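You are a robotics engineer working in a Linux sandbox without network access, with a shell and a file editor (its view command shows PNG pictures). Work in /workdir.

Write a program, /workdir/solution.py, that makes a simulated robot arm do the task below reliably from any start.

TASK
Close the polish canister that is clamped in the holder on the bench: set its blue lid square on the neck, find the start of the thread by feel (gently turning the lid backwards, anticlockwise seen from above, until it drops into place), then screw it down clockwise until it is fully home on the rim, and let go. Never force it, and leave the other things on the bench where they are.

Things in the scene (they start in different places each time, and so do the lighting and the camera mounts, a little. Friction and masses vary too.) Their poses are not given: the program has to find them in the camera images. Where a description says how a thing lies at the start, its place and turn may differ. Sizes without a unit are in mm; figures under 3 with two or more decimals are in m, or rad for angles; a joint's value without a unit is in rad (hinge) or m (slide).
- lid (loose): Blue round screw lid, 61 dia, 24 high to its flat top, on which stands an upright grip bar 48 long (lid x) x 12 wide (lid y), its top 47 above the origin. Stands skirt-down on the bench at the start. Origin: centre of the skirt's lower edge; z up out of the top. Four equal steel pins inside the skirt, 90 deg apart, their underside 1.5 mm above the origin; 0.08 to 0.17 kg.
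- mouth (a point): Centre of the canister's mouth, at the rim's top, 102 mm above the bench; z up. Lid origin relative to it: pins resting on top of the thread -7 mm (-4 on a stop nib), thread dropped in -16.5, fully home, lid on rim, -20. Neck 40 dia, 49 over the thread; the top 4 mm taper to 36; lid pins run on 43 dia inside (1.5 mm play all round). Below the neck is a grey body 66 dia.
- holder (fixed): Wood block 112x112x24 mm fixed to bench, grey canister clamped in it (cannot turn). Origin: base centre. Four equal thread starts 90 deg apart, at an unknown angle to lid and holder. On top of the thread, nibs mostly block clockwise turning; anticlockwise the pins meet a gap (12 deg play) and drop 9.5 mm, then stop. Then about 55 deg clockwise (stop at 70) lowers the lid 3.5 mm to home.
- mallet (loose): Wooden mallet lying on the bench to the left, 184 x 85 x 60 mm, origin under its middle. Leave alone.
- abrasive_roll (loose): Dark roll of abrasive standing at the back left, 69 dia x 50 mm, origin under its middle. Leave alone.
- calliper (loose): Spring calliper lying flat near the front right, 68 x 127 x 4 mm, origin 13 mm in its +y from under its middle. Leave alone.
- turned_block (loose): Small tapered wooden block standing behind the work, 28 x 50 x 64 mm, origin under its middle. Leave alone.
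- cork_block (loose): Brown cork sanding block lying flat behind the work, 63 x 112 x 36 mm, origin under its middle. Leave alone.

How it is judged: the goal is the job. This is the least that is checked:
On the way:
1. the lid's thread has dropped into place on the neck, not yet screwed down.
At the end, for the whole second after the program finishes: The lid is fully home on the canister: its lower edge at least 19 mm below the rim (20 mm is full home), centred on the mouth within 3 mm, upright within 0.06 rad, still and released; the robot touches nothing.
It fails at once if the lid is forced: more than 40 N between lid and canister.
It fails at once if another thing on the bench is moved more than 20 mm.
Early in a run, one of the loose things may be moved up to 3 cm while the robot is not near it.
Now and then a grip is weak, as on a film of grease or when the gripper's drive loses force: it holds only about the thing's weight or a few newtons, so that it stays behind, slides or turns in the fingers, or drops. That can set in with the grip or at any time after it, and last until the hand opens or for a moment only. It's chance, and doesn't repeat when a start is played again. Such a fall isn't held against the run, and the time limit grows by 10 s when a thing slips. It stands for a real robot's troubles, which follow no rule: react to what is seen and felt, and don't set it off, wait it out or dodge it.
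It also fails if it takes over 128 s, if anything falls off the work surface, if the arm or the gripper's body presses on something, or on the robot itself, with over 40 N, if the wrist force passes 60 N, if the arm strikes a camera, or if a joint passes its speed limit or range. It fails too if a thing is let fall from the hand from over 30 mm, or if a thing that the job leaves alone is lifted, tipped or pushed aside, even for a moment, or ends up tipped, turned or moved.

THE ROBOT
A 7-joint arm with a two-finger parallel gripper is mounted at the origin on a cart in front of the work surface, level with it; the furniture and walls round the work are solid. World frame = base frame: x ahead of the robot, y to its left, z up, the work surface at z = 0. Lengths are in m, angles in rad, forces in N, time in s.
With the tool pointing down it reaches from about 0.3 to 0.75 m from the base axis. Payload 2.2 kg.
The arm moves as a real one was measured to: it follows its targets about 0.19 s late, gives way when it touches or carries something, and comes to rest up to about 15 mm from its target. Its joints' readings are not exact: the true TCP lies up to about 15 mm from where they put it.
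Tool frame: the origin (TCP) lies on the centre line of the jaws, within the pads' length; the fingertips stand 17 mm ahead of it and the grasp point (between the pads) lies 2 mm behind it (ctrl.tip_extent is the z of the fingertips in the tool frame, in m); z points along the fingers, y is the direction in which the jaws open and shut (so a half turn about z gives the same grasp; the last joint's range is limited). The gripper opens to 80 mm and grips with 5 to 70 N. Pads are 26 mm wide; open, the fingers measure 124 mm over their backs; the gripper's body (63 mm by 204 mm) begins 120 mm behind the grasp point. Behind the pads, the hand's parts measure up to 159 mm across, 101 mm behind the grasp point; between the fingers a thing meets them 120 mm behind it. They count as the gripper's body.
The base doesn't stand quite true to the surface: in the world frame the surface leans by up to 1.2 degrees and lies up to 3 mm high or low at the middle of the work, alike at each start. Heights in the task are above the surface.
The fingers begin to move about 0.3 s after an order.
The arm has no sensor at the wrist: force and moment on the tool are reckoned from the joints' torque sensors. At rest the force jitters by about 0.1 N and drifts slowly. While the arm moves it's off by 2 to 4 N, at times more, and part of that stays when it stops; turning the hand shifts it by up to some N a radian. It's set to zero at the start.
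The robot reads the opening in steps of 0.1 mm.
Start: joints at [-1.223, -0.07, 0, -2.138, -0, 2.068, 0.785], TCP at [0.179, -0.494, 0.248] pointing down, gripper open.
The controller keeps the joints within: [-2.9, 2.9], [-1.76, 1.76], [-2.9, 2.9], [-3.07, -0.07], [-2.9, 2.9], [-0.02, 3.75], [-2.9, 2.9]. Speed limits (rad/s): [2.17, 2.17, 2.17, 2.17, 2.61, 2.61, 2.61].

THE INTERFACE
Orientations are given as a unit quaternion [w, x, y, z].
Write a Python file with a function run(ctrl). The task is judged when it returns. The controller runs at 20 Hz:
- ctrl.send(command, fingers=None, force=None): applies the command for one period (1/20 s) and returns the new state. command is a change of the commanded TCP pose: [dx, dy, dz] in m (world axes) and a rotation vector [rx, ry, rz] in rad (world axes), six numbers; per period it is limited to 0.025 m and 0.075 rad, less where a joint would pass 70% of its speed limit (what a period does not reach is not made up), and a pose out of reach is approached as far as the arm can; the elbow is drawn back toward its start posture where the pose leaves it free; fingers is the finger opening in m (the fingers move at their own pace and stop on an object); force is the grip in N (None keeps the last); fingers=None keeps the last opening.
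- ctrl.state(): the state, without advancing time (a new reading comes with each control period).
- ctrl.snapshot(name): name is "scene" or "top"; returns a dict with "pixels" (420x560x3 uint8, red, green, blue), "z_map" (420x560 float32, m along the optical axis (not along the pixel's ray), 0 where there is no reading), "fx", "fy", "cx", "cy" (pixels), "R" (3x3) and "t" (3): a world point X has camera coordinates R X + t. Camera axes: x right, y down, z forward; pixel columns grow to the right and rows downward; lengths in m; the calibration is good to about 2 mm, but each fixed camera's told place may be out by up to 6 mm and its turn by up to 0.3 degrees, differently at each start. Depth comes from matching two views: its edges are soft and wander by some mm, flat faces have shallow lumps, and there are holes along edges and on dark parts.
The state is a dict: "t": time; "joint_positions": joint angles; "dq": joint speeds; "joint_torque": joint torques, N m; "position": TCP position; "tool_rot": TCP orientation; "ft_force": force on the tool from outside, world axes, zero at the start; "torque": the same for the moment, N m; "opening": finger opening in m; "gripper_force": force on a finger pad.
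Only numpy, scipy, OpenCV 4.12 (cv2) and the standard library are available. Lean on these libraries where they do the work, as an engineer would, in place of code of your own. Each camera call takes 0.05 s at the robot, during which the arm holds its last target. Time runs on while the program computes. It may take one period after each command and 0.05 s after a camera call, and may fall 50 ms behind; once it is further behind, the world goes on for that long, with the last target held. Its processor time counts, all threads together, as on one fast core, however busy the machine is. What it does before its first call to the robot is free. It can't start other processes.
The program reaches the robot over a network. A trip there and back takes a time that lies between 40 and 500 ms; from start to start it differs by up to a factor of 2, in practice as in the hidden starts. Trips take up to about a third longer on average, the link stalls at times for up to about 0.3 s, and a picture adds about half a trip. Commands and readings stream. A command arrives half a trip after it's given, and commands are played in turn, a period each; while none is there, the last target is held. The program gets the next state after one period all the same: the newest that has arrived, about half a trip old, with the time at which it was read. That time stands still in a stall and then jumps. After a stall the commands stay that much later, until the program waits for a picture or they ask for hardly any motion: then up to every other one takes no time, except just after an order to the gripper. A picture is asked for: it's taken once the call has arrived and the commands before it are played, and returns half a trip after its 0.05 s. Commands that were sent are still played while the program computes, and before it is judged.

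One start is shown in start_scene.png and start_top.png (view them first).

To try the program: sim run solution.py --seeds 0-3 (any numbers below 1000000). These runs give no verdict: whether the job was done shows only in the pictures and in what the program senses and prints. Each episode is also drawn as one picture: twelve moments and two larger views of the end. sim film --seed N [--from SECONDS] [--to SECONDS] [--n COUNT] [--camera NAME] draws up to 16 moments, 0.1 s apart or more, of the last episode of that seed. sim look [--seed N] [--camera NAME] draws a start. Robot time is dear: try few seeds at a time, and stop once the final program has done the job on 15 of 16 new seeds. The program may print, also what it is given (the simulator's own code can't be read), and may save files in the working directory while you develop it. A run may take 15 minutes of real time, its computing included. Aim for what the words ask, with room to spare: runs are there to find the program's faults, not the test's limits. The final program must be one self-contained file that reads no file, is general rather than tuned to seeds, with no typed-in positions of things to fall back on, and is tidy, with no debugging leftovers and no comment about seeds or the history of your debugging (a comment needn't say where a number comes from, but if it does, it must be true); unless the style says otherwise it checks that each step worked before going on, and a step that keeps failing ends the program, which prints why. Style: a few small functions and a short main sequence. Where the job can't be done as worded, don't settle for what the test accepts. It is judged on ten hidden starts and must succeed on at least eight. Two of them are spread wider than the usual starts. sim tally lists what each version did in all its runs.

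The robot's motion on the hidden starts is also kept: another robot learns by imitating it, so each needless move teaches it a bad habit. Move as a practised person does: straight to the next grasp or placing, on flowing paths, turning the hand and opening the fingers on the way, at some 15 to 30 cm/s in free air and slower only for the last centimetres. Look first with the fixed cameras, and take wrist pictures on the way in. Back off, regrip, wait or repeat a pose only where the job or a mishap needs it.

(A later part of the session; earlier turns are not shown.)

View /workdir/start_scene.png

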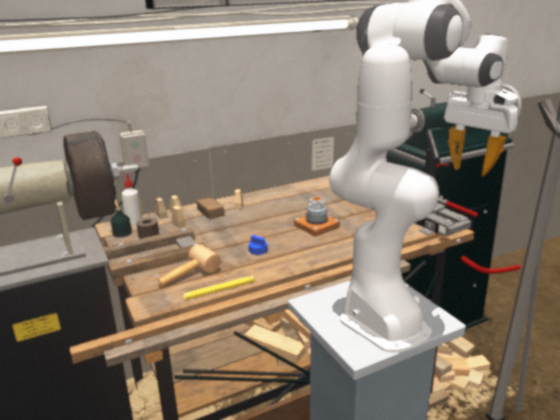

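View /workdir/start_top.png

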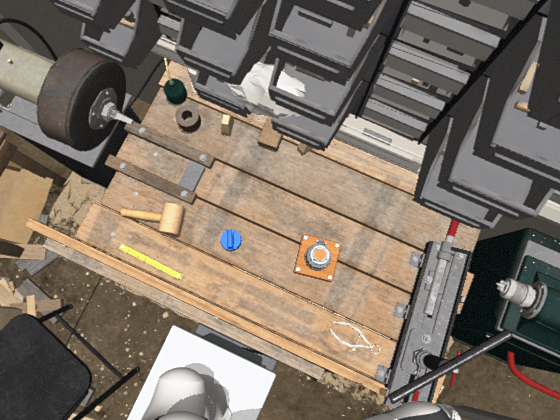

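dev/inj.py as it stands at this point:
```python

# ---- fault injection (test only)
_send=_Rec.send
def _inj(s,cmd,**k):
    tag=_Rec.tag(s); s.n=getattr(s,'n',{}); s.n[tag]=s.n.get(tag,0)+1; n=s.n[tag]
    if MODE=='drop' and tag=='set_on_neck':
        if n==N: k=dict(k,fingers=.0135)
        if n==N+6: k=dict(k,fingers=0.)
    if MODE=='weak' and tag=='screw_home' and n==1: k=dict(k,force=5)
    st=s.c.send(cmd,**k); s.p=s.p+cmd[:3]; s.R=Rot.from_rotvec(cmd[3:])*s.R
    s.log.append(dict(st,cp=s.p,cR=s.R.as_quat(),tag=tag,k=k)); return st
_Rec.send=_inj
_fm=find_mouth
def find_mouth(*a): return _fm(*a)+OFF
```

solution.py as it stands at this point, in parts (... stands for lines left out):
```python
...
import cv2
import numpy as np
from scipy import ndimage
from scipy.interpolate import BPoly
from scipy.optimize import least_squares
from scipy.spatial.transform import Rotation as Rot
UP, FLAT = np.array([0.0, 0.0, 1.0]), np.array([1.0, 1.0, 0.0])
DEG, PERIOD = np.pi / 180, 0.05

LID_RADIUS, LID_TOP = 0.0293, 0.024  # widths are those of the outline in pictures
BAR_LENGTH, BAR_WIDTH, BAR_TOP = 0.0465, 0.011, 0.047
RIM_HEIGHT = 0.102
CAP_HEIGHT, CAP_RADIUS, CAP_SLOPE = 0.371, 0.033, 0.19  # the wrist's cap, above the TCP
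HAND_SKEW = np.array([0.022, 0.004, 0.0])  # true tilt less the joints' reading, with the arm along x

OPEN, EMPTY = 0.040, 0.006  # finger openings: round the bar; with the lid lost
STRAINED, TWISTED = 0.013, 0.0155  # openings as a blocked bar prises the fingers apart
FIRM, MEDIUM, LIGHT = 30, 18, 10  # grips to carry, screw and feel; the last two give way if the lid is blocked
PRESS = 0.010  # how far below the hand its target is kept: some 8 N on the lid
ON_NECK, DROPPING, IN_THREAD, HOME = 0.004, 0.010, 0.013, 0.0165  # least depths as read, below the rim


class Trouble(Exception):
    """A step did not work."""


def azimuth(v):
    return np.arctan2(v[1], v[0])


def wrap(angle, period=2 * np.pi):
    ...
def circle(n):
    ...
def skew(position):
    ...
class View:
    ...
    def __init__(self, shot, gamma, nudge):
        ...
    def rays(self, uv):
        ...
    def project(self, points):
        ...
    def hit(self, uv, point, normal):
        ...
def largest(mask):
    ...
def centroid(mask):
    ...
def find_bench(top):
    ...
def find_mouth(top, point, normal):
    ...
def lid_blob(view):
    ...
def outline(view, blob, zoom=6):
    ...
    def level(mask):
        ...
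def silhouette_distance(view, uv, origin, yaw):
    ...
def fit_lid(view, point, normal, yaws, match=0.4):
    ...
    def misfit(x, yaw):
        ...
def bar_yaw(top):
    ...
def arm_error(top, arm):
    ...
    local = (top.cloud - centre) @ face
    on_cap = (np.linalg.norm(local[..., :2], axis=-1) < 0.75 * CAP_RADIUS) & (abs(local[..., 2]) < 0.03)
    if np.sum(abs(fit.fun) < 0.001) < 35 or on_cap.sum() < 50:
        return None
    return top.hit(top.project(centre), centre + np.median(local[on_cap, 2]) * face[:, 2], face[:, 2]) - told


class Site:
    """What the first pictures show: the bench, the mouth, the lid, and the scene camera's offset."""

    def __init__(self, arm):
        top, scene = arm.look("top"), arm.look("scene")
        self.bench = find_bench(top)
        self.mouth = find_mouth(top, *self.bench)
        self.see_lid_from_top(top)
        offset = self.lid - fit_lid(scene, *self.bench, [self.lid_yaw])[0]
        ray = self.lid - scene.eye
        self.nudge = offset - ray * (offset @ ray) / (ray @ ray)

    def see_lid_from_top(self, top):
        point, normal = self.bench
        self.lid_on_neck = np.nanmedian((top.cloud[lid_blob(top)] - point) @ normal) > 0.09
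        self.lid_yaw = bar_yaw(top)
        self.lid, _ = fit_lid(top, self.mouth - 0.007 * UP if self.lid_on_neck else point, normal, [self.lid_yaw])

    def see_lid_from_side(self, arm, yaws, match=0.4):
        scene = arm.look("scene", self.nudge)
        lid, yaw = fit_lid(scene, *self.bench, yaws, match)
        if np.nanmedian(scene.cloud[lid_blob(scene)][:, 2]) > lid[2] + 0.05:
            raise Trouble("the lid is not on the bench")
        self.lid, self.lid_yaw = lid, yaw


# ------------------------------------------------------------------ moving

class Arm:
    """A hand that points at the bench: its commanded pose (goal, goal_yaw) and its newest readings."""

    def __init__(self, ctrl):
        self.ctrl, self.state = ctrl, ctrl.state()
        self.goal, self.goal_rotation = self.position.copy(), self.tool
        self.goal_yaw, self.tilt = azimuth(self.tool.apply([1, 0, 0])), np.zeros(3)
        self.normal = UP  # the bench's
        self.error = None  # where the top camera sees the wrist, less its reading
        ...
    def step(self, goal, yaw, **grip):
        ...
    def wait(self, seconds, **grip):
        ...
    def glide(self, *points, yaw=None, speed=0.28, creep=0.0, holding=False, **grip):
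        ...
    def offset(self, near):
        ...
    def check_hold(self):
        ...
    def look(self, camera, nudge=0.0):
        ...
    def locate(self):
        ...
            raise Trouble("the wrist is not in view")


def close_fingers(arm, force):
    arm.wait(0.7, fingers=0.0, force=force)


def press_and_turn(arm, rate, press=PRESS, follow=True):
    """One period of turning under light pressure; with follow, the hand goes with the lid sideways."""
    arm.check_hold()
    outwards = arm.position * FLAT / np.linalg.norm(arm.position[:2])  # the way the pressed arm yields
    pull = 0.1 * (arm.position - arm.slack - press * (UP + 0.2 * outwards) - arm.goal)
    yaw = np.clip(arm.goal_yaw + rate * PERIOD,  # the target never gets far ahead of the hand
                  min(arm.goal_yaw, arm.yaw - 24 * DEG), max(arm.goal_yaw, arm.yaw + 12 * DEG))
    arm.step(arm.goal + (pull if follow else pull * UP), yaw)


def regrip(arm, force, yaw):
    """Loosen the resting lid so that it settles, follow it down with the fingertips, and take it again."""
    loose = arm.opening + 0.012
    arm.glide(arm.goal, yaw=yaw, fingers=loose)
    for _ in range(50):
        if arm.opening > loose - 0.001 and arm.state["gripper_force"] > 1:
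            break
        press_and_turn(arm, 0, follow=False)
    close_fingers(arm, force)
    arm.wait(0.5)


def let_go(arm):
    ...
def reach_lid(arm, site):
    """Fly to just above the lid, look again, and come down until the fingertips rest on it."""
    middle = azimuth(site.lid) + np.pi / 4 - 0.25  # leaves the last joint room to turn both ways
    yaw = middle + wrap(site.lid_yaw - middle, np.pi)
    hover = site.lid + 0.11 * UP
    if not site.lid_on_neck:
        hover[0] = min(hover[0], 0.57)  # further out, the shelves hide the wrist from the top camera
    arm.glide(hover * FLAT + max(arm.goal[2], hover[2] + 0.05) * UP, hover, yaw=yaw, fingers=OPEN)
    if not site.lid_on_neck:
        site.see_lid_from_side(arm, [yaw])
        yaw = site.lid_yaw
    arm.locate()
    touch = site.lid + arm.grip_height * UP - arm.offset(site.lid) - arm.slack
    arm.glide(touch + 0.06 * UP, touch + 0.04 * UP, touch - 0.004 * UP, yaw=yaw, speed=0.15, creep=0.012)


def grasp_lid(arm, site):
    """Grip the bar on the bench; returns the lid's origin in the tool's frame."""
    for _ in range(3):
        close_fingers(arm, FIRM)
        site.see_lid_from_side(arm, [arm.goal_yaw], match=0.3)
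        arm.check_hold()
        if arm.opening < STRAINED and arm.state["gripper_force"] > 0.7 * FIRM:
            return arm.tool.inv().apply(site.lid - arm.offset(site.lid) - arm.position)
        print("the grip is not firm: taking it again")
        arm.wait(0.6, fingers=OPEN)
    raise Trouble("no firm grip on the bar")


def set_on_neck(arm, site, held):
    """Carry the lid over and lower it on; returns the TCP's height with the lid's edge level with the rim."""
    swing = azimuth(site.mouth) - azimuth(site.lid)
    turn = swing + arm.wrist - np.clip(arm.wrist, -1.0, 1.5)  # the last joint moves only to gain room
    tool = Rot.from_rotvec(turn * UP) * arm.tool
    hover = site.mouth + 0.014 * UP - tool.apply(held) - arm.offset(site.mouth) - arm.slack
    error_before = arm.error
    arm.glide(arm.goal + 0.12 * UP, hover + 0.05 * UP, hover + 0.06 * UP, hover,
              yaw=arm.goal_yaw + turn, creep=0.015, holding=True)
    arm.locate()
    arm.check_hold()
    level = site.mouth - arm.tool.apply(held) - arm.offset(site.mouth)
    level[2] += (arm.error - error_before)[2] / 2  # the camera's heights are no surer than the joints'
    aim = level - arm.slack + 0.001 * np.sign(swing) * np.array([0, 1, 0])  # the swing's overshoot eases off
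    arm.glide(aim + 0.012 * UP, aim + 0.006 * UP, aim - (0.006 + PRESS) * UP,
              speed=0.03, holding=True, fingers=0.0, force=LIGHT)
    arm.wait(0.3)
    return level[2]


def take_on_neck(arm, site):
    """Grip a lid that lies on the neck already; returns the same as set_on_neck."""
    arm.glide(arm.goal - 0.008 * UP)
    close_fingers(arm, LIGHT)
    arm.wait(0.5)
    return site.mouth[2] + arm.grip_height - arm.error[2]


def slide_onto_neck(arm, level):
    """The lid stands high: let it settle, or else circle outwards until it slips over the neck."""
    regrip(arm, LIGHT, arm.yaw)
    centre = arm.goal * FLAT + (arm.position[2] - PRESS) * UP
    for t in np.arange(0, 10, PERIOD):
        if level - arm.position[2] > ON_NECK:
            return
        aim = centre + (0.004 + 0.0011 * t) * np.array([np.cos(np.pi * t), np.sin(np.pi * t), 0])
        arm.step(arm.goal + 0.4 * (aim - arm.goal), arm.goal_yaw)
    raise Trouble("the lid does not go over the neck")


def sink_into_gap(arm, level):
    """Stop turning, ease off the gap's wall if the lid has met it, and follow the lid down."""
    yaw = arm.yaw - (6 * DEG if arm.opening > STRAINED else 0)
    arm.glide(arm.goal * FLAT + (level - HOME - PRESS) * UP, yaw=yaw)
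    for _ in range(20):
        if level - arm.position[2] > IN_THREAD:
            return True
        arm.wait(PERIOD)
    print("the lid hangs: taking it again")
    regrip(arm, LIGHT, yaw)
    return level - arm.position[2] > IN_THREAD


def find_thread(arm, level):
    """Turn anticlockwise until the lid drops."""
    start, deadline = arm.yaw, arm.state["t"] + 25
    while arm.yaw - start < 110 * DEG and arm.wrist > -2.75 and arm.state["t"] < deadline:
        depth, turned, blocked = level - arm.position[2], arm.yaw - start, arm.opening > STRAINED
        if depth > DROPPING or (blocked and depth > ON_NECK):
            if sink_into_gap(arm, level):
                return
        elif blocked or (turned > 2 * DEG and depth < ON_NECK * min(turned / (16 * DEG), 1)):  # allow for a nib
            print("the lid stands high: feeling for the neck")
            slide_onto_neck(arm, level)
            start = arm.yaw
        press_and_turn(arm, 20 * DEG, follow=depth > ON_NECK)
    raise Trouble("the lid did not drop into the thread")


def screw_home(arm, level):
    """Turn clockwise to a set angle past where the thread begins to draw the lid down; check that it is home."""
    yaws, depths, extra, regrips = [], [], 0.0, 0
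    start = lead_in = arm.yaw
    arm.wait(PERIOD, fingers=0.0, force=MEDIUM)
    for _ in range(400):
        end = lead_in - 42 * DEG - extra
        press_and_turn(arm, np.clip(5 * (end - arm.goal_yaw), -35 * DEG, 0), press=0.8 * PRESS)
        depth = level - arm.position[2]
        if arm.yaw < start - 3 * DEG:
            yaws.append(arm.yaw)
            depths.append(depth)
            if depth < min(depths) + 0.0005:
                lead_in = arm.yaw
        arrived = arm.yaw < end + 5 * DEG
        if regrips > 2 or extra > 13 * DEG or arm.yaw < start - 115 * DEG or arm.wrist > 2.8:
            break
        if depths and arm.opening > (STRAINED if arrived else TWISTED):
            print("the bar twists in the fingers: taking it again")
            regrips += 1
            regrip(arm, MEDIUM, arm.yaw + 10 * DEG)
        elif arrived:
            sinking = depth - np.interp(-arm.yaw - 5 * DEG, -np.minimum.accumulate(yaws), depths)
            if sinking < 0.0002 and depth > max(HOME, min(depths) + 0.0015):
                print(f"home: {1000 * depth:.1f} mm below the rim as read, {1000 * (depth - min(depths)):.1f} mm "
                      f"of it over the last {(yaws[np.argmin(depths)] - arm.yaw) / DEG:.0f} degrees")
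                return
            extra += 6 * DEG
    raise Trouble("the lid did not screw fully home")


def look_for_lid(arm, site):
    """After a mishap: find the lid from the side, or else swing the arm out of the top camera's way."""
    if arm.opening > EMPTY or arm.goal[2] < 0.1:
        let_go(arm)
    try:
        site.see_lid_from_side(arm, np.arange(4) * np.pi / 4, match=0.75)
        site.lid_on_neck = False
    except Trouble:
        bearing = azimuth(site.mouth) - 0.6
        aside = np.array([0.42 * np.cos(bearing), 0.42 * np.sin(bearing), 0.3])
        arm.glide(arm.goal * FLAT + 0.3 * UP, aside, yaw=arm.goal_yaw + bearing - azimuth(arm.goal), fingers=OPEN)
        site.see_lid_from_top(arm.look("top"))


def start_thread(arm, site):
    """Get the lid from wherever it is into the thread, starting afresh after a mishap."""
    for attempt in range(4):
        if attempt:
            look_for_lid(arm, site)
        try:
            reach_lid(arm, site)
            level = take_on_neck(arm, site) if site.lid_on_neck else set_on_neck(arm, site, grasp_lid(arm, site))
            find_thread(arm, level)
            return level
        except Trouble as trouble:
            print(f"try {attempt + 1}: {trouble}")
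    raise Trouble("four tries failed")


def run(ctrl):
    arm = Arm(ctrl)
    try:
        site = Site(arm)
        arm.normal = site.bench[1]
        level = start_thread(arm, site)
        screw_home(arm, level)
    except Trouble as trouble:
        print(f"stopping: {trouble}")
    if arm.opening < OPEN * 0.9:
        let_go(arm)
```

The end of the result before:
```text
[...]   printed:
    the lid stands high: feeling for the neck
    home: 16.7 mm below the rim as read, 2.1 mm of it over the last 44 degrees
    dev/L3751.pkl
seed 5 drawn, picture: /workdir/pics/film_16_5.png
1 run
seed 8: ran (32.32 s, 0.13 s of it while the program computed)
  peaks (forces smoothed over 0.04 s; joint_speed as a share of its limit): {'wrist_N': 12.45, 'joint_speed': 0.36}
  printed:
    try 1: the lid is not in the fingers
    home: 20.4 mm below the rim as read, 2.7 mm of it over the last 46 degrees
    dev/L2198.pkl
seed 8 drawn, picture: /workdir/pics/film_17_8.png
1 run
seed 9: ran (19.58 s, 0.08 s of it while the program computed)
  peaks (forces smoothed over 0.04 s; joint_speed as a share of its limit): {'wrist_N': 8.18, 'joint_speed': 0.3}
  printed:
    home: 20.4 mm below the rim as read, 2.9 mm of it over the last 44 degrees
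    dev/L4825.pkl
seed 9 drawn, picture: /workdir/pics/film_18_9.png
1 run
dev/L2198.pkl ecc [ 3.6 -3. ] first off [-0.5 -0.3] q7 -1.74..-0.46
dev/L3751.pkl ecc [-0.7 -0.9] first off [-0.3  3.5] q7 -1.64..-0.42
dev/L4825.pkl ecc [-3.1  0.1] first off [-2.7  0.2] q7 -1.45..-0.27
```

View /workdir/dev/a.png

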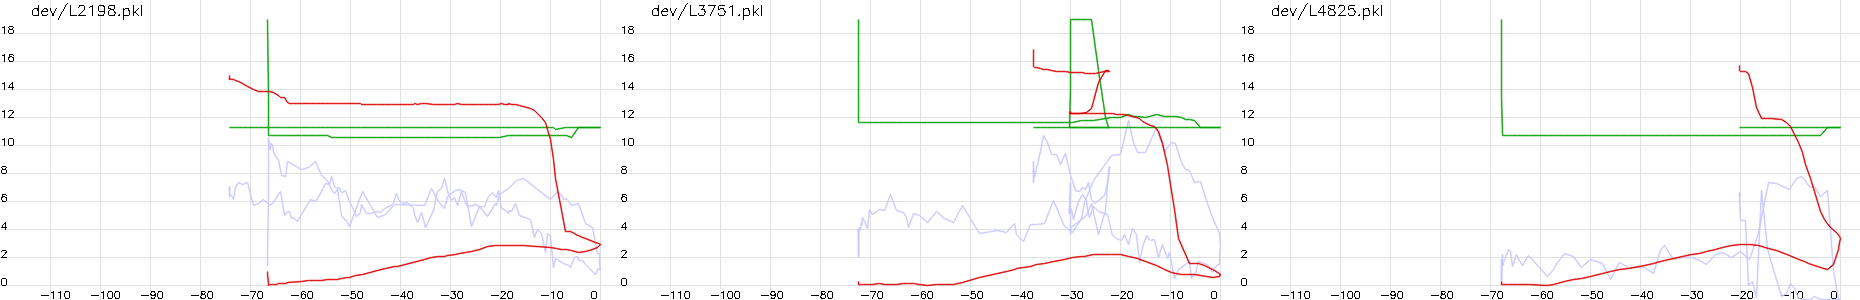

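```bash
cd /workdir; python3 dev/ana.py dev/L4825.pkl dev/L3751.pkl; mk(){ (cat solution.py dev/rec.py; echo "MODE='$2';N=$3;OFF=np.array($4)*1e-3"; cat dev/inj.py) > dev/$1.py; }
mv dev/L*.pkl dev/old; sed -i 's/0.013, 0.0165  # least/0.013, 0.0155  # least/; s/(level - HOME - PRESS)/(level - 0.0165 - PRESS)/' solution.py
mk x1 drop 42 [0,0,0]; mk x2 drop 22 [0,0,0]; mk x3 none 0 [7,-6,0]
sim run dev/x1.py --seeds 10;  sim run dev/x2.py --seeds 11;  sim run dev/x3.py --seeds 12;  python3 dev/sum.py dev/L*.pkl
```

View /workdir/pics/film_17_8.png

View /workdir/dev/a.png

```text
dev/L4825.pkl r 0.65>0.52 True perc [-1.1 -4.2] nocap [-0.2 -2.7] cyl [-1.1 -1.0] hover [-2.2  1.3] 12.4 ctrl [-5.3  3.8] slack [-2.1 -3.6] ecc -2.1 tilt [-1.9  0.5] home 20.8 20.0 heldz 43.0
dev/L3751.pkl r 0.50>0.71 False perc [-1.7  1.9] nocap [-1.7  1.9] cyl [-1.9  1.3] hover [-0.9 -0.7] 10.5 ctrl [-2.2  1.1] slack [-7.6  0.4] ecc -0.1 tilt [-4.8  0.5] home 16.8 16.8 heldz 41.0
seed 10: ran (30.4 s, 0.14 s of it while the program computed)
  peaks (forces smoothed over 0.04 s; joint_speed as a share of its limit): {'wrist_N': 8.74, 'joint_speed': 0.45}
  printed:
    try 1: the lid is not in the fingers
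    try 2: the lid is not in view
    try 3: the lid is not in view
    try 4: the lid is not in view
    stopping: four tries failed
    dev/L5702.pkl
seed 10 drawn, picture: /workdir/pics/film_19_10.png
1 run
seed 11: ran (35.63 s, 0.15 s of it while the program computed)
  peaks (forces smoothed over 0.04 s; joint_speed as a share of its limit): {'wrist_N': 13.4, 'joint_speed': 0.45}
  printed:
    try 1: the lid is not in the fingers
    home: 22.0 mm below the rim as read, 2.8 mm of it over the last 44 degrees
    dev/L6476.pkl
seed 11 drawn, picture: /workdir/pics/film_20_11.png
1 run
seed 12: ran (30.33 s, 0.08 s of it while the program computed)
  peaks (forces smoothed over 0.04 s; joint_speed as a share of its limit): {'wrist_N': 14.03, 'joint_speed': 0.31}
  printed:
    the grip is not firm: taking it again
    the lid stands high: feeling for the neck
    the lid hangs: taking it again
    stopping: the lid did not screw fully home
    dev/L1329.pkl
seed 12 drawn, picture: /workdir/pics/film_21_12.png
1 run
dev/L1329.pkl ecc [ 12.  -10.8] first off [-3.5 12.5] q7 -2.59..-0.41
dev/L6476.pkl ecc [ 3.4 -2.1] first off [-0.7 -0.4] q7 -1.42..0.35
```

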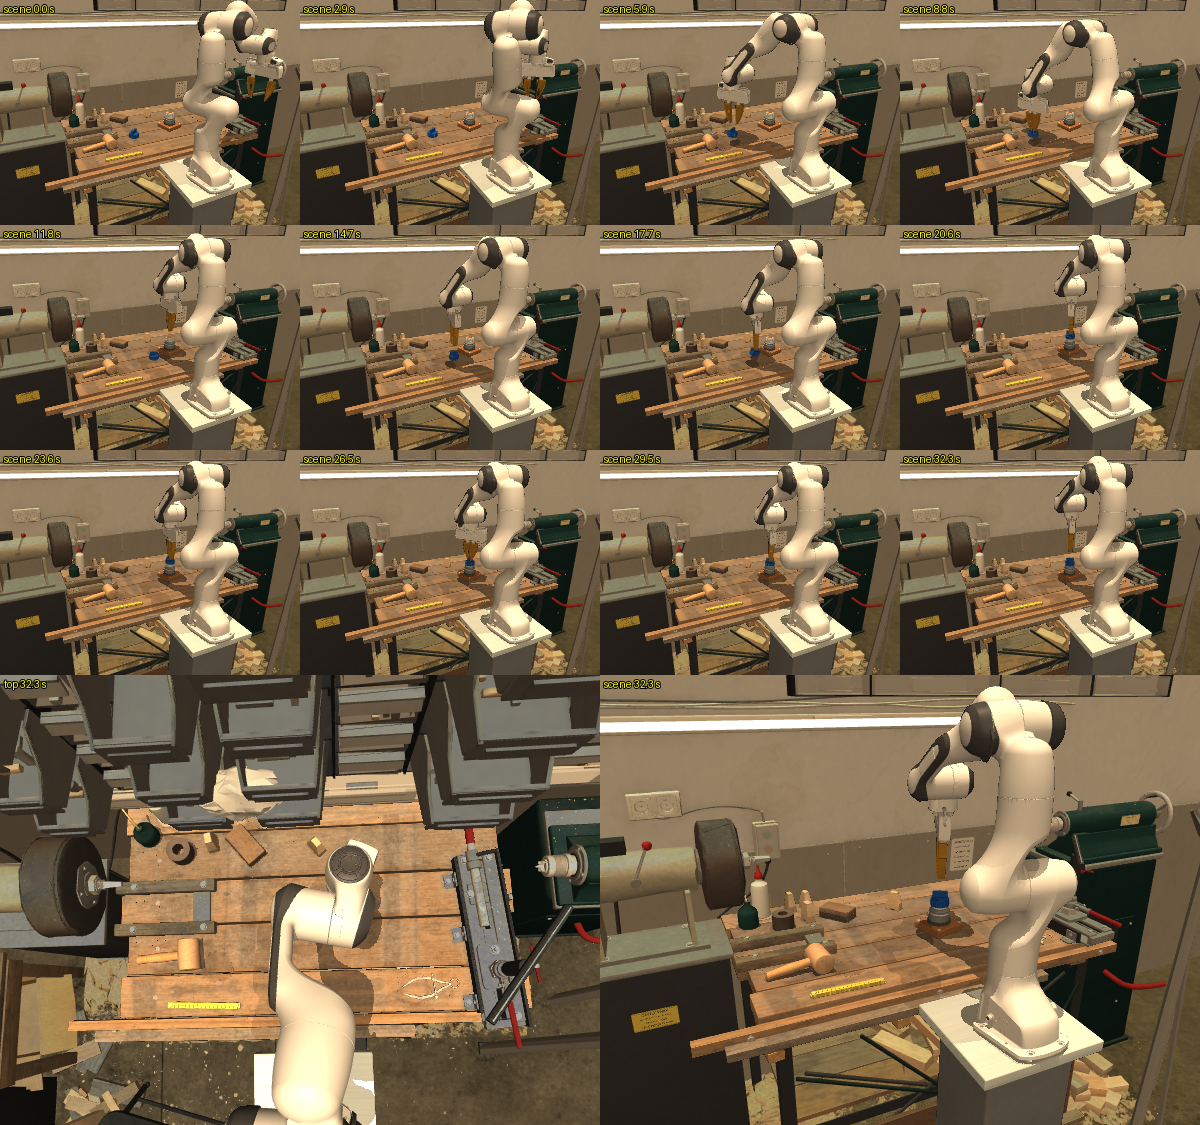

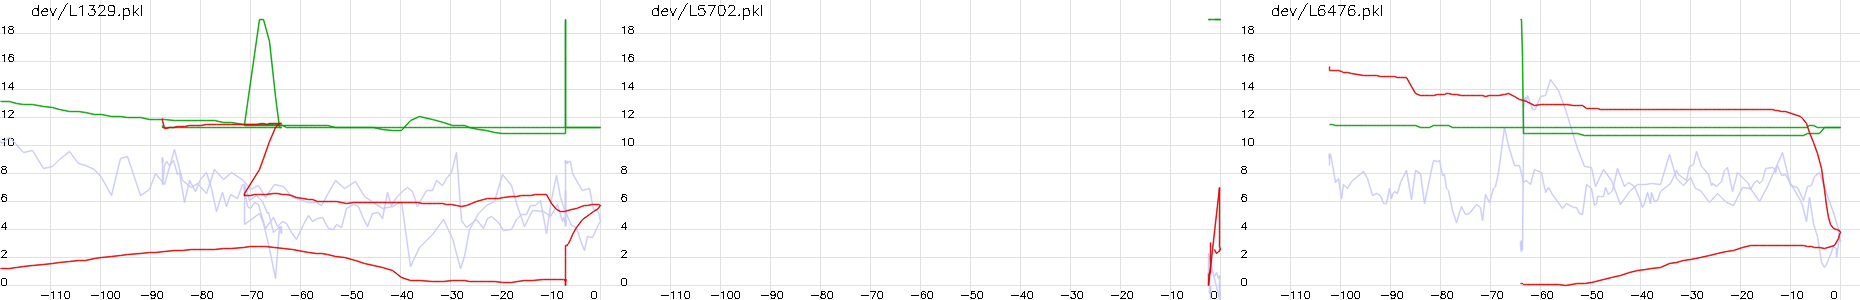

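```bash
cd /workdir; python3 dev/plot.py dev/L1329.pkl 11 99 dev/c0.png
```

View /workdir/pics/film_19_10.png

View /workdir/pics/film_21_12.png

View /workdir/dev/c0.png

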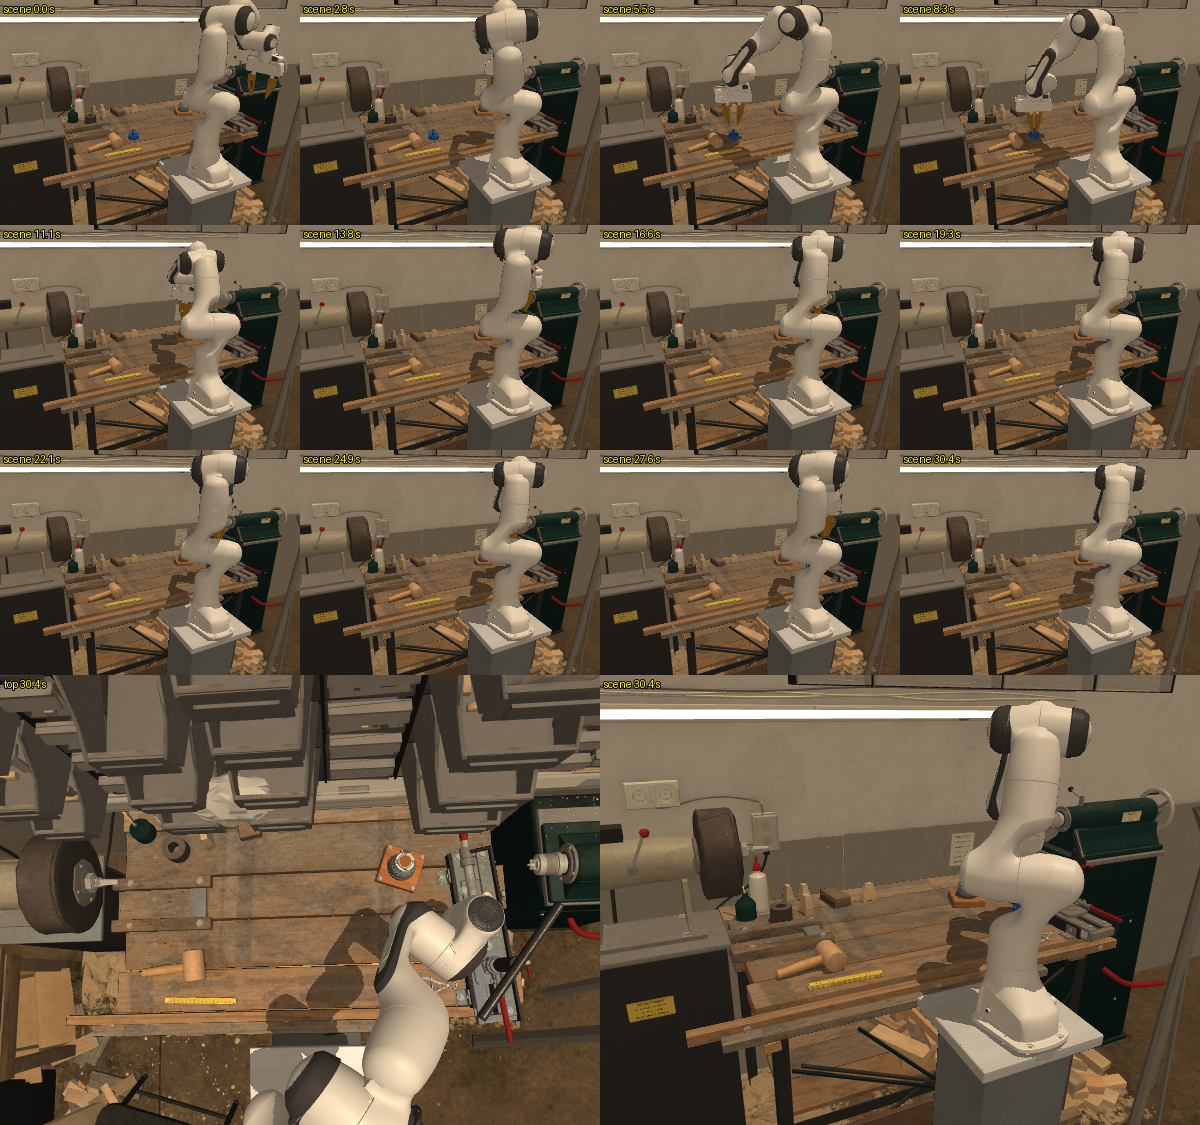

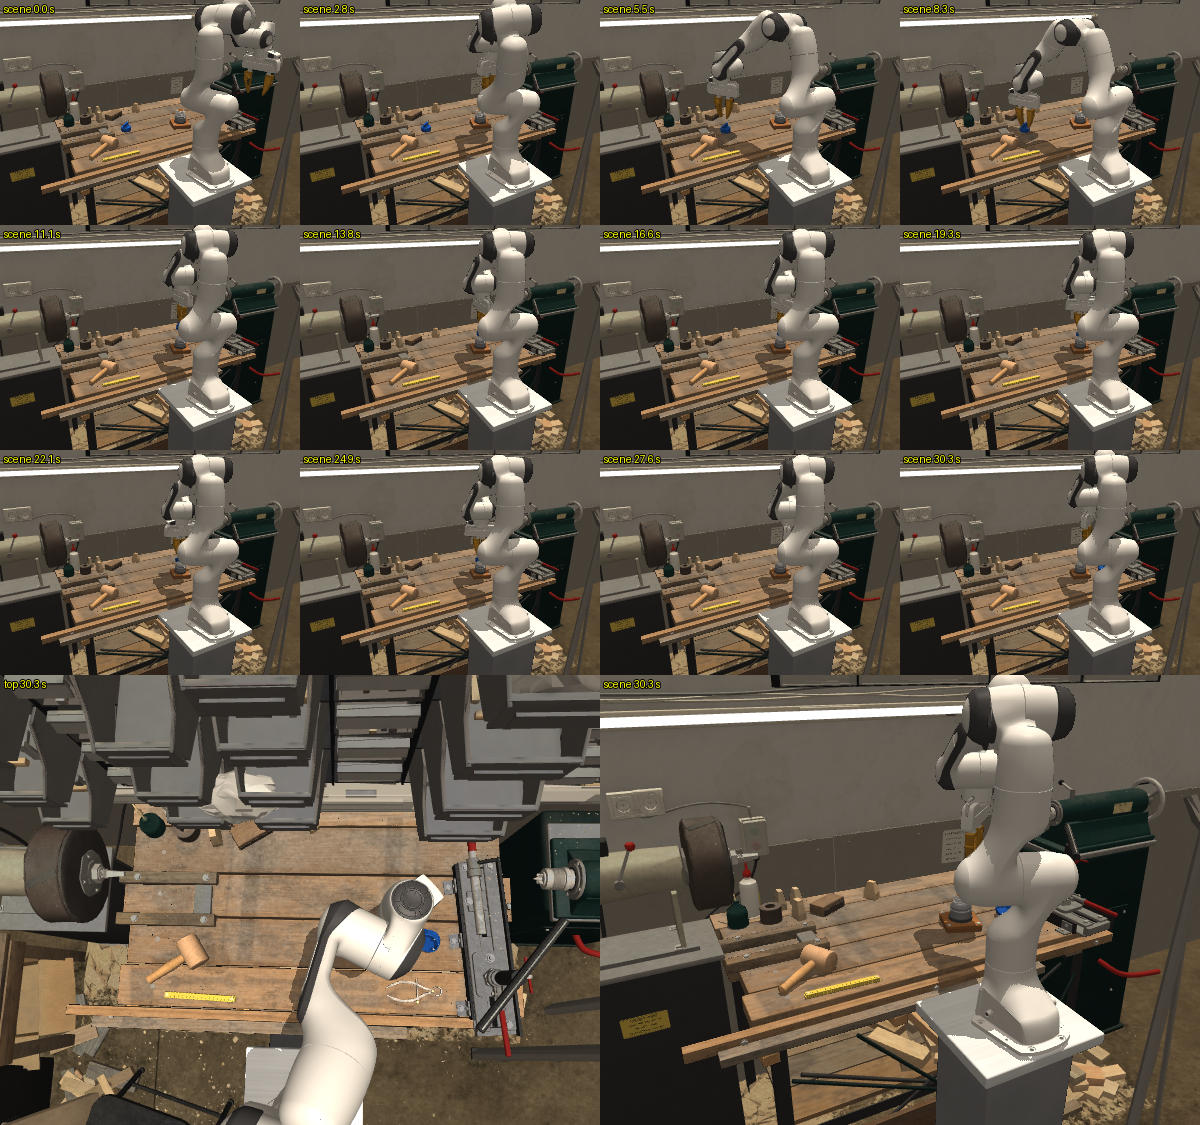

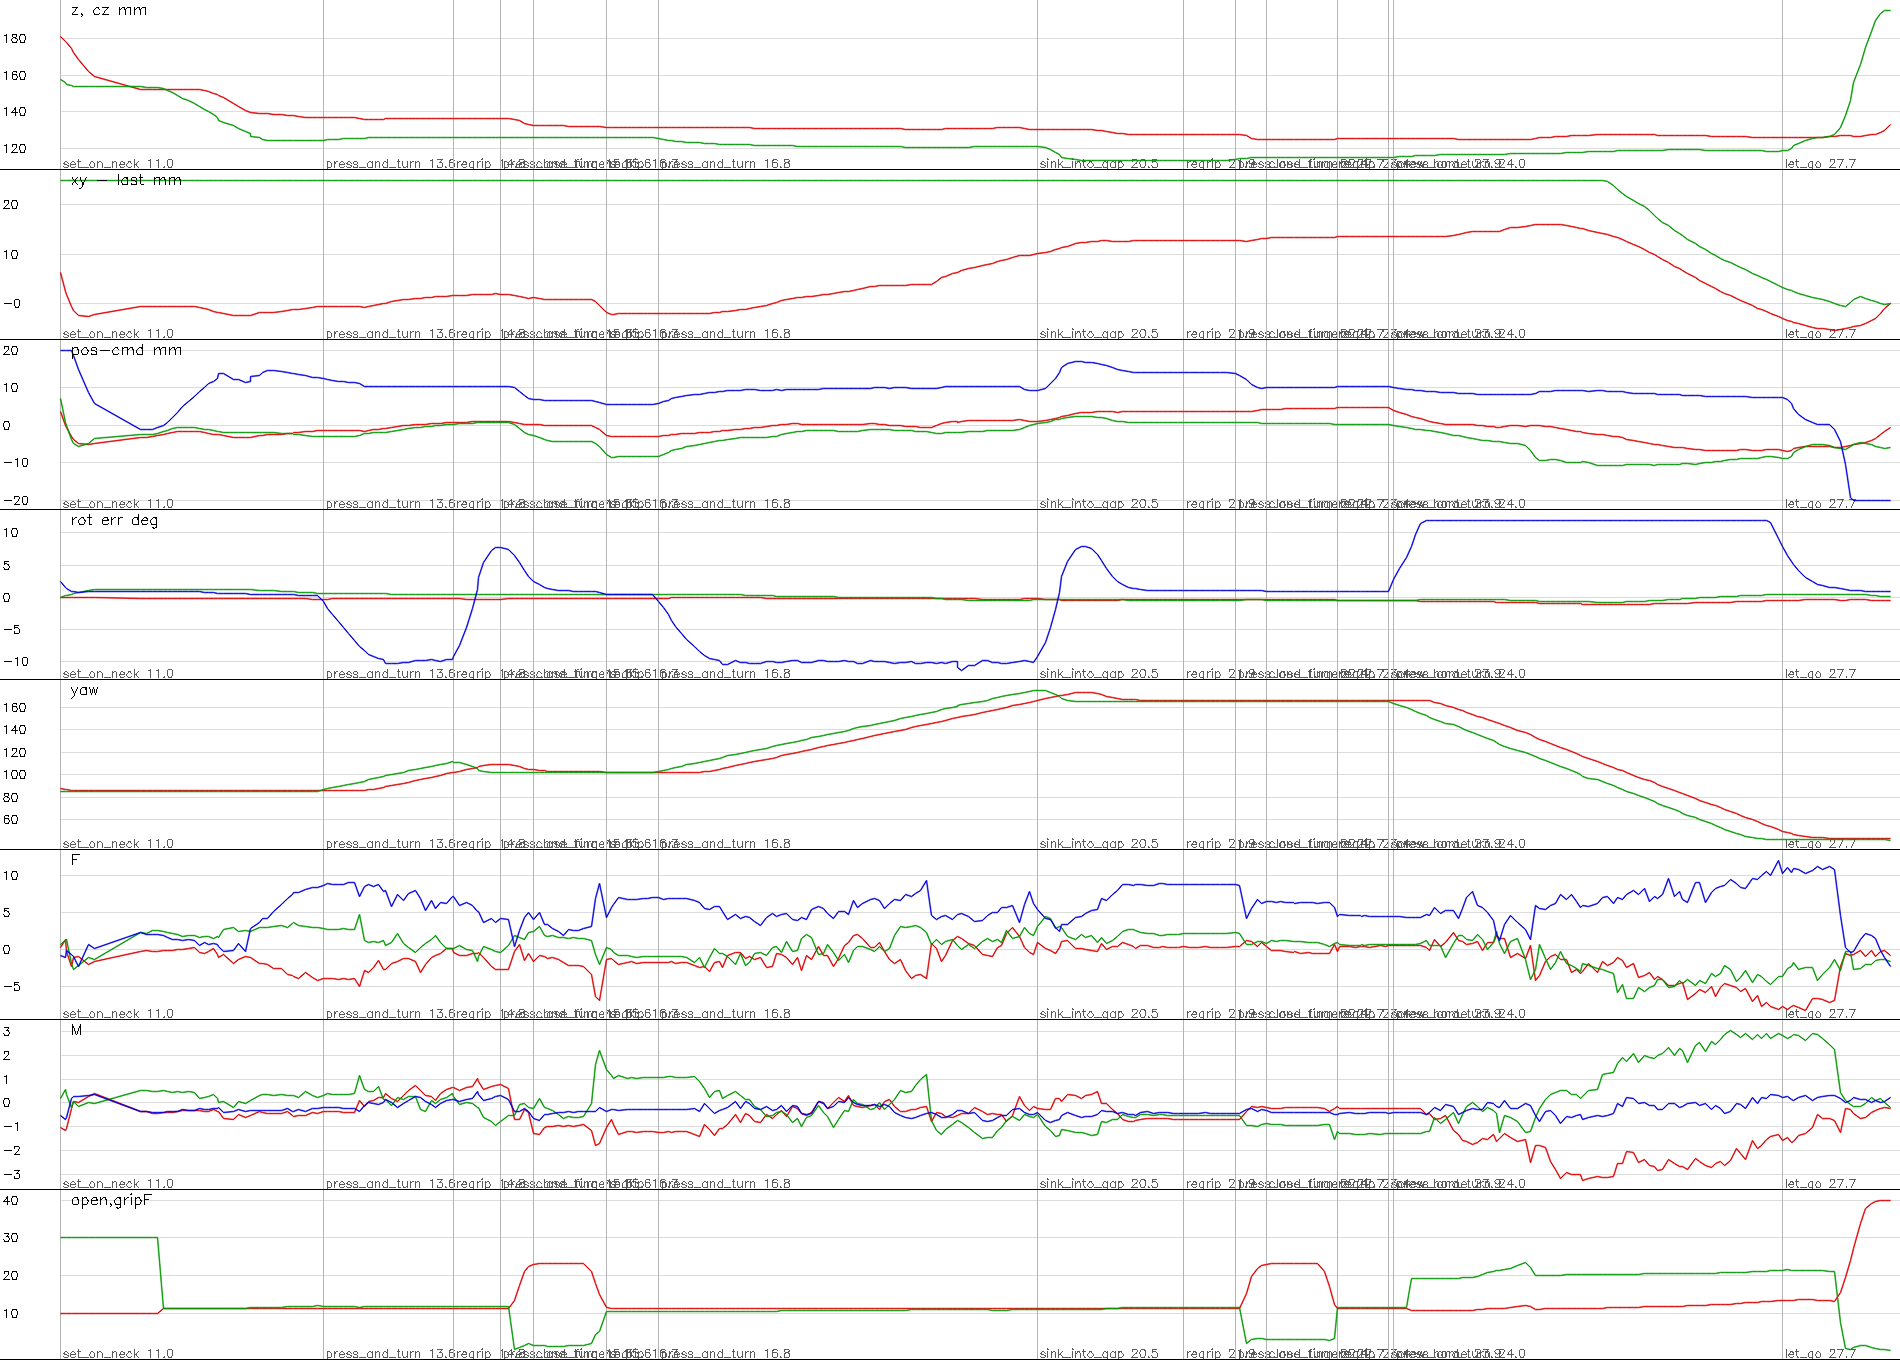

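```bash
cd /workdir; python3 - <<'E'
s=open('solution.py').read()
def rep(a,b):
    global s
    assert s.count(a)==1,a
    s=s.replace(a,b)
def block(a,b,new):
    global s
    i=s.index(a); j=s.index(b,i) if b else len(s); s=s[:i]+new+s[j:]
block('ON_NECK, DROPPING','\n\nclass Trouble','''# The lid's edge is at least this far below the rim, allowing for the error in reading it:
OFF_RIM, ON_THREAD, DROPPING, IN_THREAD, HOME = 0.0022, 0.0045, 0.011, 0.0135, 0.0165
''')
rep("HAND_SKEW = np","SAG = 0.009  # how much lower the hand hangs than it reads, per metre of added reach\nHAND_SKEW = np")
block('class Site:','# ------------------------------------------------------------------ moving','''class Site:
    """The bench, the mouth, the scene camera's offset, and where the lid was last seen."""

    def __init__(self, arm):
        top, scene = arm.look("top"), arm.look("scene")
        self.bench = find_bench(top)
        self.mouth = find_mouth(top, *self.bench)
        self.see_lid_from_top(top)
        offset = self.lid - fit_lid(scene, *self.bench, [self.lid_yaw])[0]
        ray = self.lid - scene.eye
        self.nudge = offset - ray * (offset @ ray) / (ray @ ray)
        self.lid_in_side_view = True

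    def see_lid_from_top(self, top):
        point, normal = self.bench
        height = np.nanmedian((top.cloud[lid_blob(top)] - point) @ normal)
        self.lid_on_neck, self.lid_in_side_view = height > 0.09, False
        if 0.045 < height <= 0.09:
            raise Trouble("the lid does not stand flat on the bench")
        self.lid_yaw = bar_yaw(top)
        self.lid, _ = fit_lid(top, self.mouth - 0.007 * UP if self.lid_on_neck else point, normal, [self.lid_yaw])

    def see_lid_from_side(self, arm, yaws, match=0.4):
        scene = arm.look("scene", self.nudge)
        lid, yaw = fit_lid(scene, *self.bench, yaws, match)
        if np.nanmedian(scene.cloud[lid_blob(scene)][:, 2]) > lid[2] + 0.05:
            raise Trouble("the lid is not on the bench")
        self.lid, self.lid_yaw, self.lid_on_neck, self.lid_in_side_view = lid, yaw, False, True


''')
block('def press_and_turn','def regrip','''def press_and_turn(arm, rate, near, press=PRESS):
    """One period of turning under light pressure. The hand goes with the lid sideways, but stays near."""
    arm.check_hold()
    outwards = near * FLAT / np.linalg.norm(near[:2])  # the way the pressed arm yields
    place = np.r_[np.clip(arm.position, near - 0.006, near + 0.006)[:2], arm.position[2]]
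    target = place - arm.slack - press * (UP + 0.2 * outwards)
    yaw = np.clip(arm.goal_yaw + rate * PERIOD,  # the target never gets far ahead of the hand
                  min(arm.goal_yaw, arm.yaw - 24 * DEG), max(arm.goal_yaw, arm.yaw + 12 * DEG))
    arm.step(arm.goal + 0.1 * (target - arm.goal), yaw)


''')
rep("        press_and_turn(arm, 0, follow=False)\n","        arm.step(arm.goal + 0.1 * (arm.position[2] - PRESS - arm.goal[2]) * UP, yaw)\n")
rep("""    if not site.lid_on_neck:
        hover[0]""","""    if site.lid_in_side_view:
        hover[0]""")
rep("""    if not site.lid_on_neck:
        site.see""","""    if site.lid_in_side_view:
        site.see""")
block('def grasp_lid','def sink_into_gap','''def grasp_lid(arm, site):
    """Grip the bar; returns the lid's origin in the tool's frame."""
    for _ in range(3):
        close_fingers(arm, FIRM)
        if site.lid_in_side_view:
            site.see_lid_from_side(arm, [arm.goal_yaw], match=0.3)
        else:
            arm.wait(0.5)
        arm.check_hold()
        if arm.opening < STRAINED and arm.state["gripper_force"] > 0.7 * FIRM:
            held = arm.tool.inv().apply(site.lid - arm.offset(site.lid) - arm.position)
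            return held if site.lid_in_side_view else np.array([held[0], 0, arm.grip_height])
        print("the grip is not firm: taking it again")
        arm.wait(0.6, fingers=OPEN)
    raise Trouble("no firm grip on the bar")


def carry_lid(arm, site, held):
    """Bring the lid to just above the mouth; returns the TCP's reading with the lid's origin at the mouth."""
    swing = azimuth(site.mouth) - azimuth(site.lid)
    turn = swing + arm.wrist - np.clip(arm.wrist, -1.0, 1.5)  # the last joint moves only to gain room
    tool = Rot.from_rotvec(turn * UP) * arm.tool
    hover = site.mouth + 0.014 * UP - tool.apply(held) - arm.offset(site.mouth) - arm.slack
    error_before = arm.error
    lift = (0.03 if site.lid_on_neck else 0.14) * UP
    arm.glide(arm.goal + lift, hover + 0.35 * lift, hover + 0.45 * lift, hover,
              yaw=arm.goal_yaw + turn, creep=0.015, holding=True)
    arm.locate()
    arm.check_hold()
    seat = site.mouth - arm.tool.apply(held) - arm.offset(site.mouth)
    seat[2] += (arm.error - error_before)[2] / 2  # the camera's heights are no surer than the joints'
    seat[2] += SAG * (np.linalg.norm(site.mouth[:2]) - np.linalg.norm(site.lid[:2]))
    arm.slack[1] -= 0.001 * np.sign(swing)  # the swing's overshoot eases off on the way down
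    return seat


def set_on_neck(arm, seat):
    """Lower the lid until it rests under light pressure."""
    aim = seat - arm.slack
    arm.glide(aim + 0.012 * UP, aim + 0.006 * UP, aim - (0.006 + PRESS) * UP, speed=0.03, holding=True)
    for _ in range(16):
        if seat[2] - arm.position[2] > OFF_RIM:
            return
        arm.wait(PERIOD)
    slide_off_rim(arm, seat[2])


def slide_off_rim(arm, level):
    """The lid stands high: circle outwards until it slips over the neck, or else let it settle in the fingers."""
    print("the lid stands high: feeling for the neck")
    arm.wait(PERIOD, fingers=0.0, force=FIRM)
    centre, height = arm.goal * FLAT + (arm.position[2] - PRESS) * UP, min(arm.position[2], level - 0.001)
    for t in np.arange(0, 8, PERIOD):
        arm.check_hold()
        if arm.position[2] < height - 0.0022:
            arm.glide(arm.position - arm.slack - (0.003 + PRESS) * UP)
            arm.wait(0.4)
            return
        aim = centre + (0.006 + 0.0013 * t) * np.array([np.cos(np.pi * t), np.sin(np.pi * t), 0])
        arm.step(arm.goal + 0.4 * (aim - arm.goal), arm.goal_yaw)
    arm.glide(centre)
    regrip(arm, LIGHT, arm.goal_yaw)


''')
block('def find_thread','def screw_home','''def find_thread(arm, level):
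    """Turn anticlockwise with a light grip until the lid drops."""
    for _ in range(3):
        arm.wait(PERIOD, fingers=0.0, force=LIGHT)
        start, near = arm.yaw, arm.position
        for _ in range(240):
            depth, blocked = level - arm.position[2], arm.opening > STRAINED
            if depth > DROPPING or blocked or (depth < ON_THREAD and arm.yaw > start + 18 * DEG):
                break
            if arm.yaw > start + 110 * DEG or arm.wrist < -2.7:
                raise Trouble("the lid did not drop in a quarter turn")
            press_and_turn(arm, 20 * DEG, near)
        if depth < ON_THREAD:
            slide_off_rim(arm, level)
        elif sink_into_gap(arm, level):
            return
    raise Trouble("the lid did not drop into the thread")


''')
rep("    start = lead_in = arm.yaw\n","    start, lead_in, near = arm.yaw, arm.yaw, arm.position\n")
rep("-35 * DEG, 0), press","-35 * DEG, 0), near, press")
block('def look_for_lid',None,'''def look_for_lid(arm, site):
    """After a mishap: find the lid from the side, or else swing the arm out of the top camera's way."""
    if arm.opening > EMPTY or arm.goal[2] < 0.1:
        let_go(arm)
    try:
        site.see_lid_from_side(arm, np.arange(4) * np.pi / 4, match=0.75)
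    except Trouble:
        aside = np.array([0.32, 0.28, 0.26])
        arm.glide(arm.goal * FLAT + 0.3 * UP, aside, yaw=azimuth(aside) + np.pi / 4, fingers=OPEN)
        site.see_lid_from_top(arm.look("top"))


def close_canister(arm, site):
    reach_lid(arm, site)
    held = grasp_lid(arm, site)
    if site.lid_on_neck and np.linalg.norm((site.lid - site.mouth)[:2]) < 0.003:
        level = site.mouth[2] + arm.grip_height - arm.error[2]
        arm.glide(arm.goal * FLAT + (arm.position[2] - PRESS) * UP)
    else:
        seat = carry_lid(arm, site, held)
        set_on_neck(arm, seat)
        level = seat[2]
    find_thread(arm, level)
    screw_home(arm, level)
    let_go(arm)


def run(ctrl):
    arm = Arm(ctrl)
    try:
        site = Site(arm)
        arm.normal = site.bench[1]
        for attempt in 1, 2, 3:
            try:
                return close_canister(arm, site)
            except Trouble as trouble:
                print(f"try {attempt} failed: {trouble}")
            look_for_lid(arm, site)
        print("stopping: three tries failed")
    except Trouble as trouble:
        print(f"stopping: {trouble}")
''')
open('solution.py','w').write(s)
E
sed -i "s/slide_onto_neck/slide_off_rim/" dev/sum.py; sed -i "s/tag=='set_on_neck'/tag==WHERE/" dev/inj.py
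mk(){ (cat solution.py dev/rec.py; echo "MODE='$2';N=$3;OFF=np.array($4)*1e-3;WHERE='$5'"; cat dev/inj.py) > dev/$1.py; }
mv dev/L*.pkl dev/old
mk x1 drop 42 [0,0,0] carry_lid; mk x2 drop 1 [0,0,0] set_on_neck; mk x3 none 0 [7,-6,0]
sim run dev/x1.py --seeds 10;  sim run dev/x2.py --seeds 13;  sim run dev/x3.py --seeds 12;  python3 dev/sum.py dev/L*.pkl
```

View /workdir/dev/a.png

```text
seed 10: ran (40.58 s, 0.23 s of it while the program computed)
  peaks (forces smoothed over 0.04 s; joint_speed as a share of its limit): {'wrist_N': 26.1, 'joint_speed': 0.37}
  printed:
    try 1 failed: the lid is not in the fingers
    try 2 failed: the lid is not in the fingers
    the grip is not firm: taking it again
    the grip is not firm: taking it again
    the grip is not firm: taking it again
    try 3 failed: no firm grip on the bar
    stopping: three tries failed
    dev/L5702.pkl
seed 10 drawn, picture: /workdir/pics/film_22_10.png
1 run
seed 13: ran (31.48 s, 0.2 s of it while the program computed)
  peaks (forces smoothed over 0.04 s; joint_speed as a share of its limit): {'wrist_N': 10.66, 'joint_speed': 0.35}
  printed:
    the lid hangs: taking it again
    the lid hangs: taking it again
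    the lid hangs: taking it again
    try 1 failed: the lid did not drop into the thread
    stopping: the lid is not seen standing upright
    dev/L9197.pkl
seed 13 drawn, picture: /workdir/pics/film_23_13.png
1 run
seed 12: ran (39.05 s, 0.12 s of it while the program computed)
  peaks (forces smoothed over 0.04 s; joint_speed as a share of its limit): {'wrist_N': 12.15, 'joint_speed': 0.31}
  printed:
    the lid stands high: feeling for the neck
    the lid hangs: taking it again
    the lid hangs: taking it again
    the lid hangs: taking it again
    try 1 failed: the lid did not drop into the thread
    stopping: the lid is not seen standing upright
    dev/L1329.pkl
seed 12 drawn, picture: /workdir/pics/film_24_12.png
1 run
dev/L9197.pkl ecc [ 8. 17.] first off [-3.8 -0.8] q7 1.27..1.60
```

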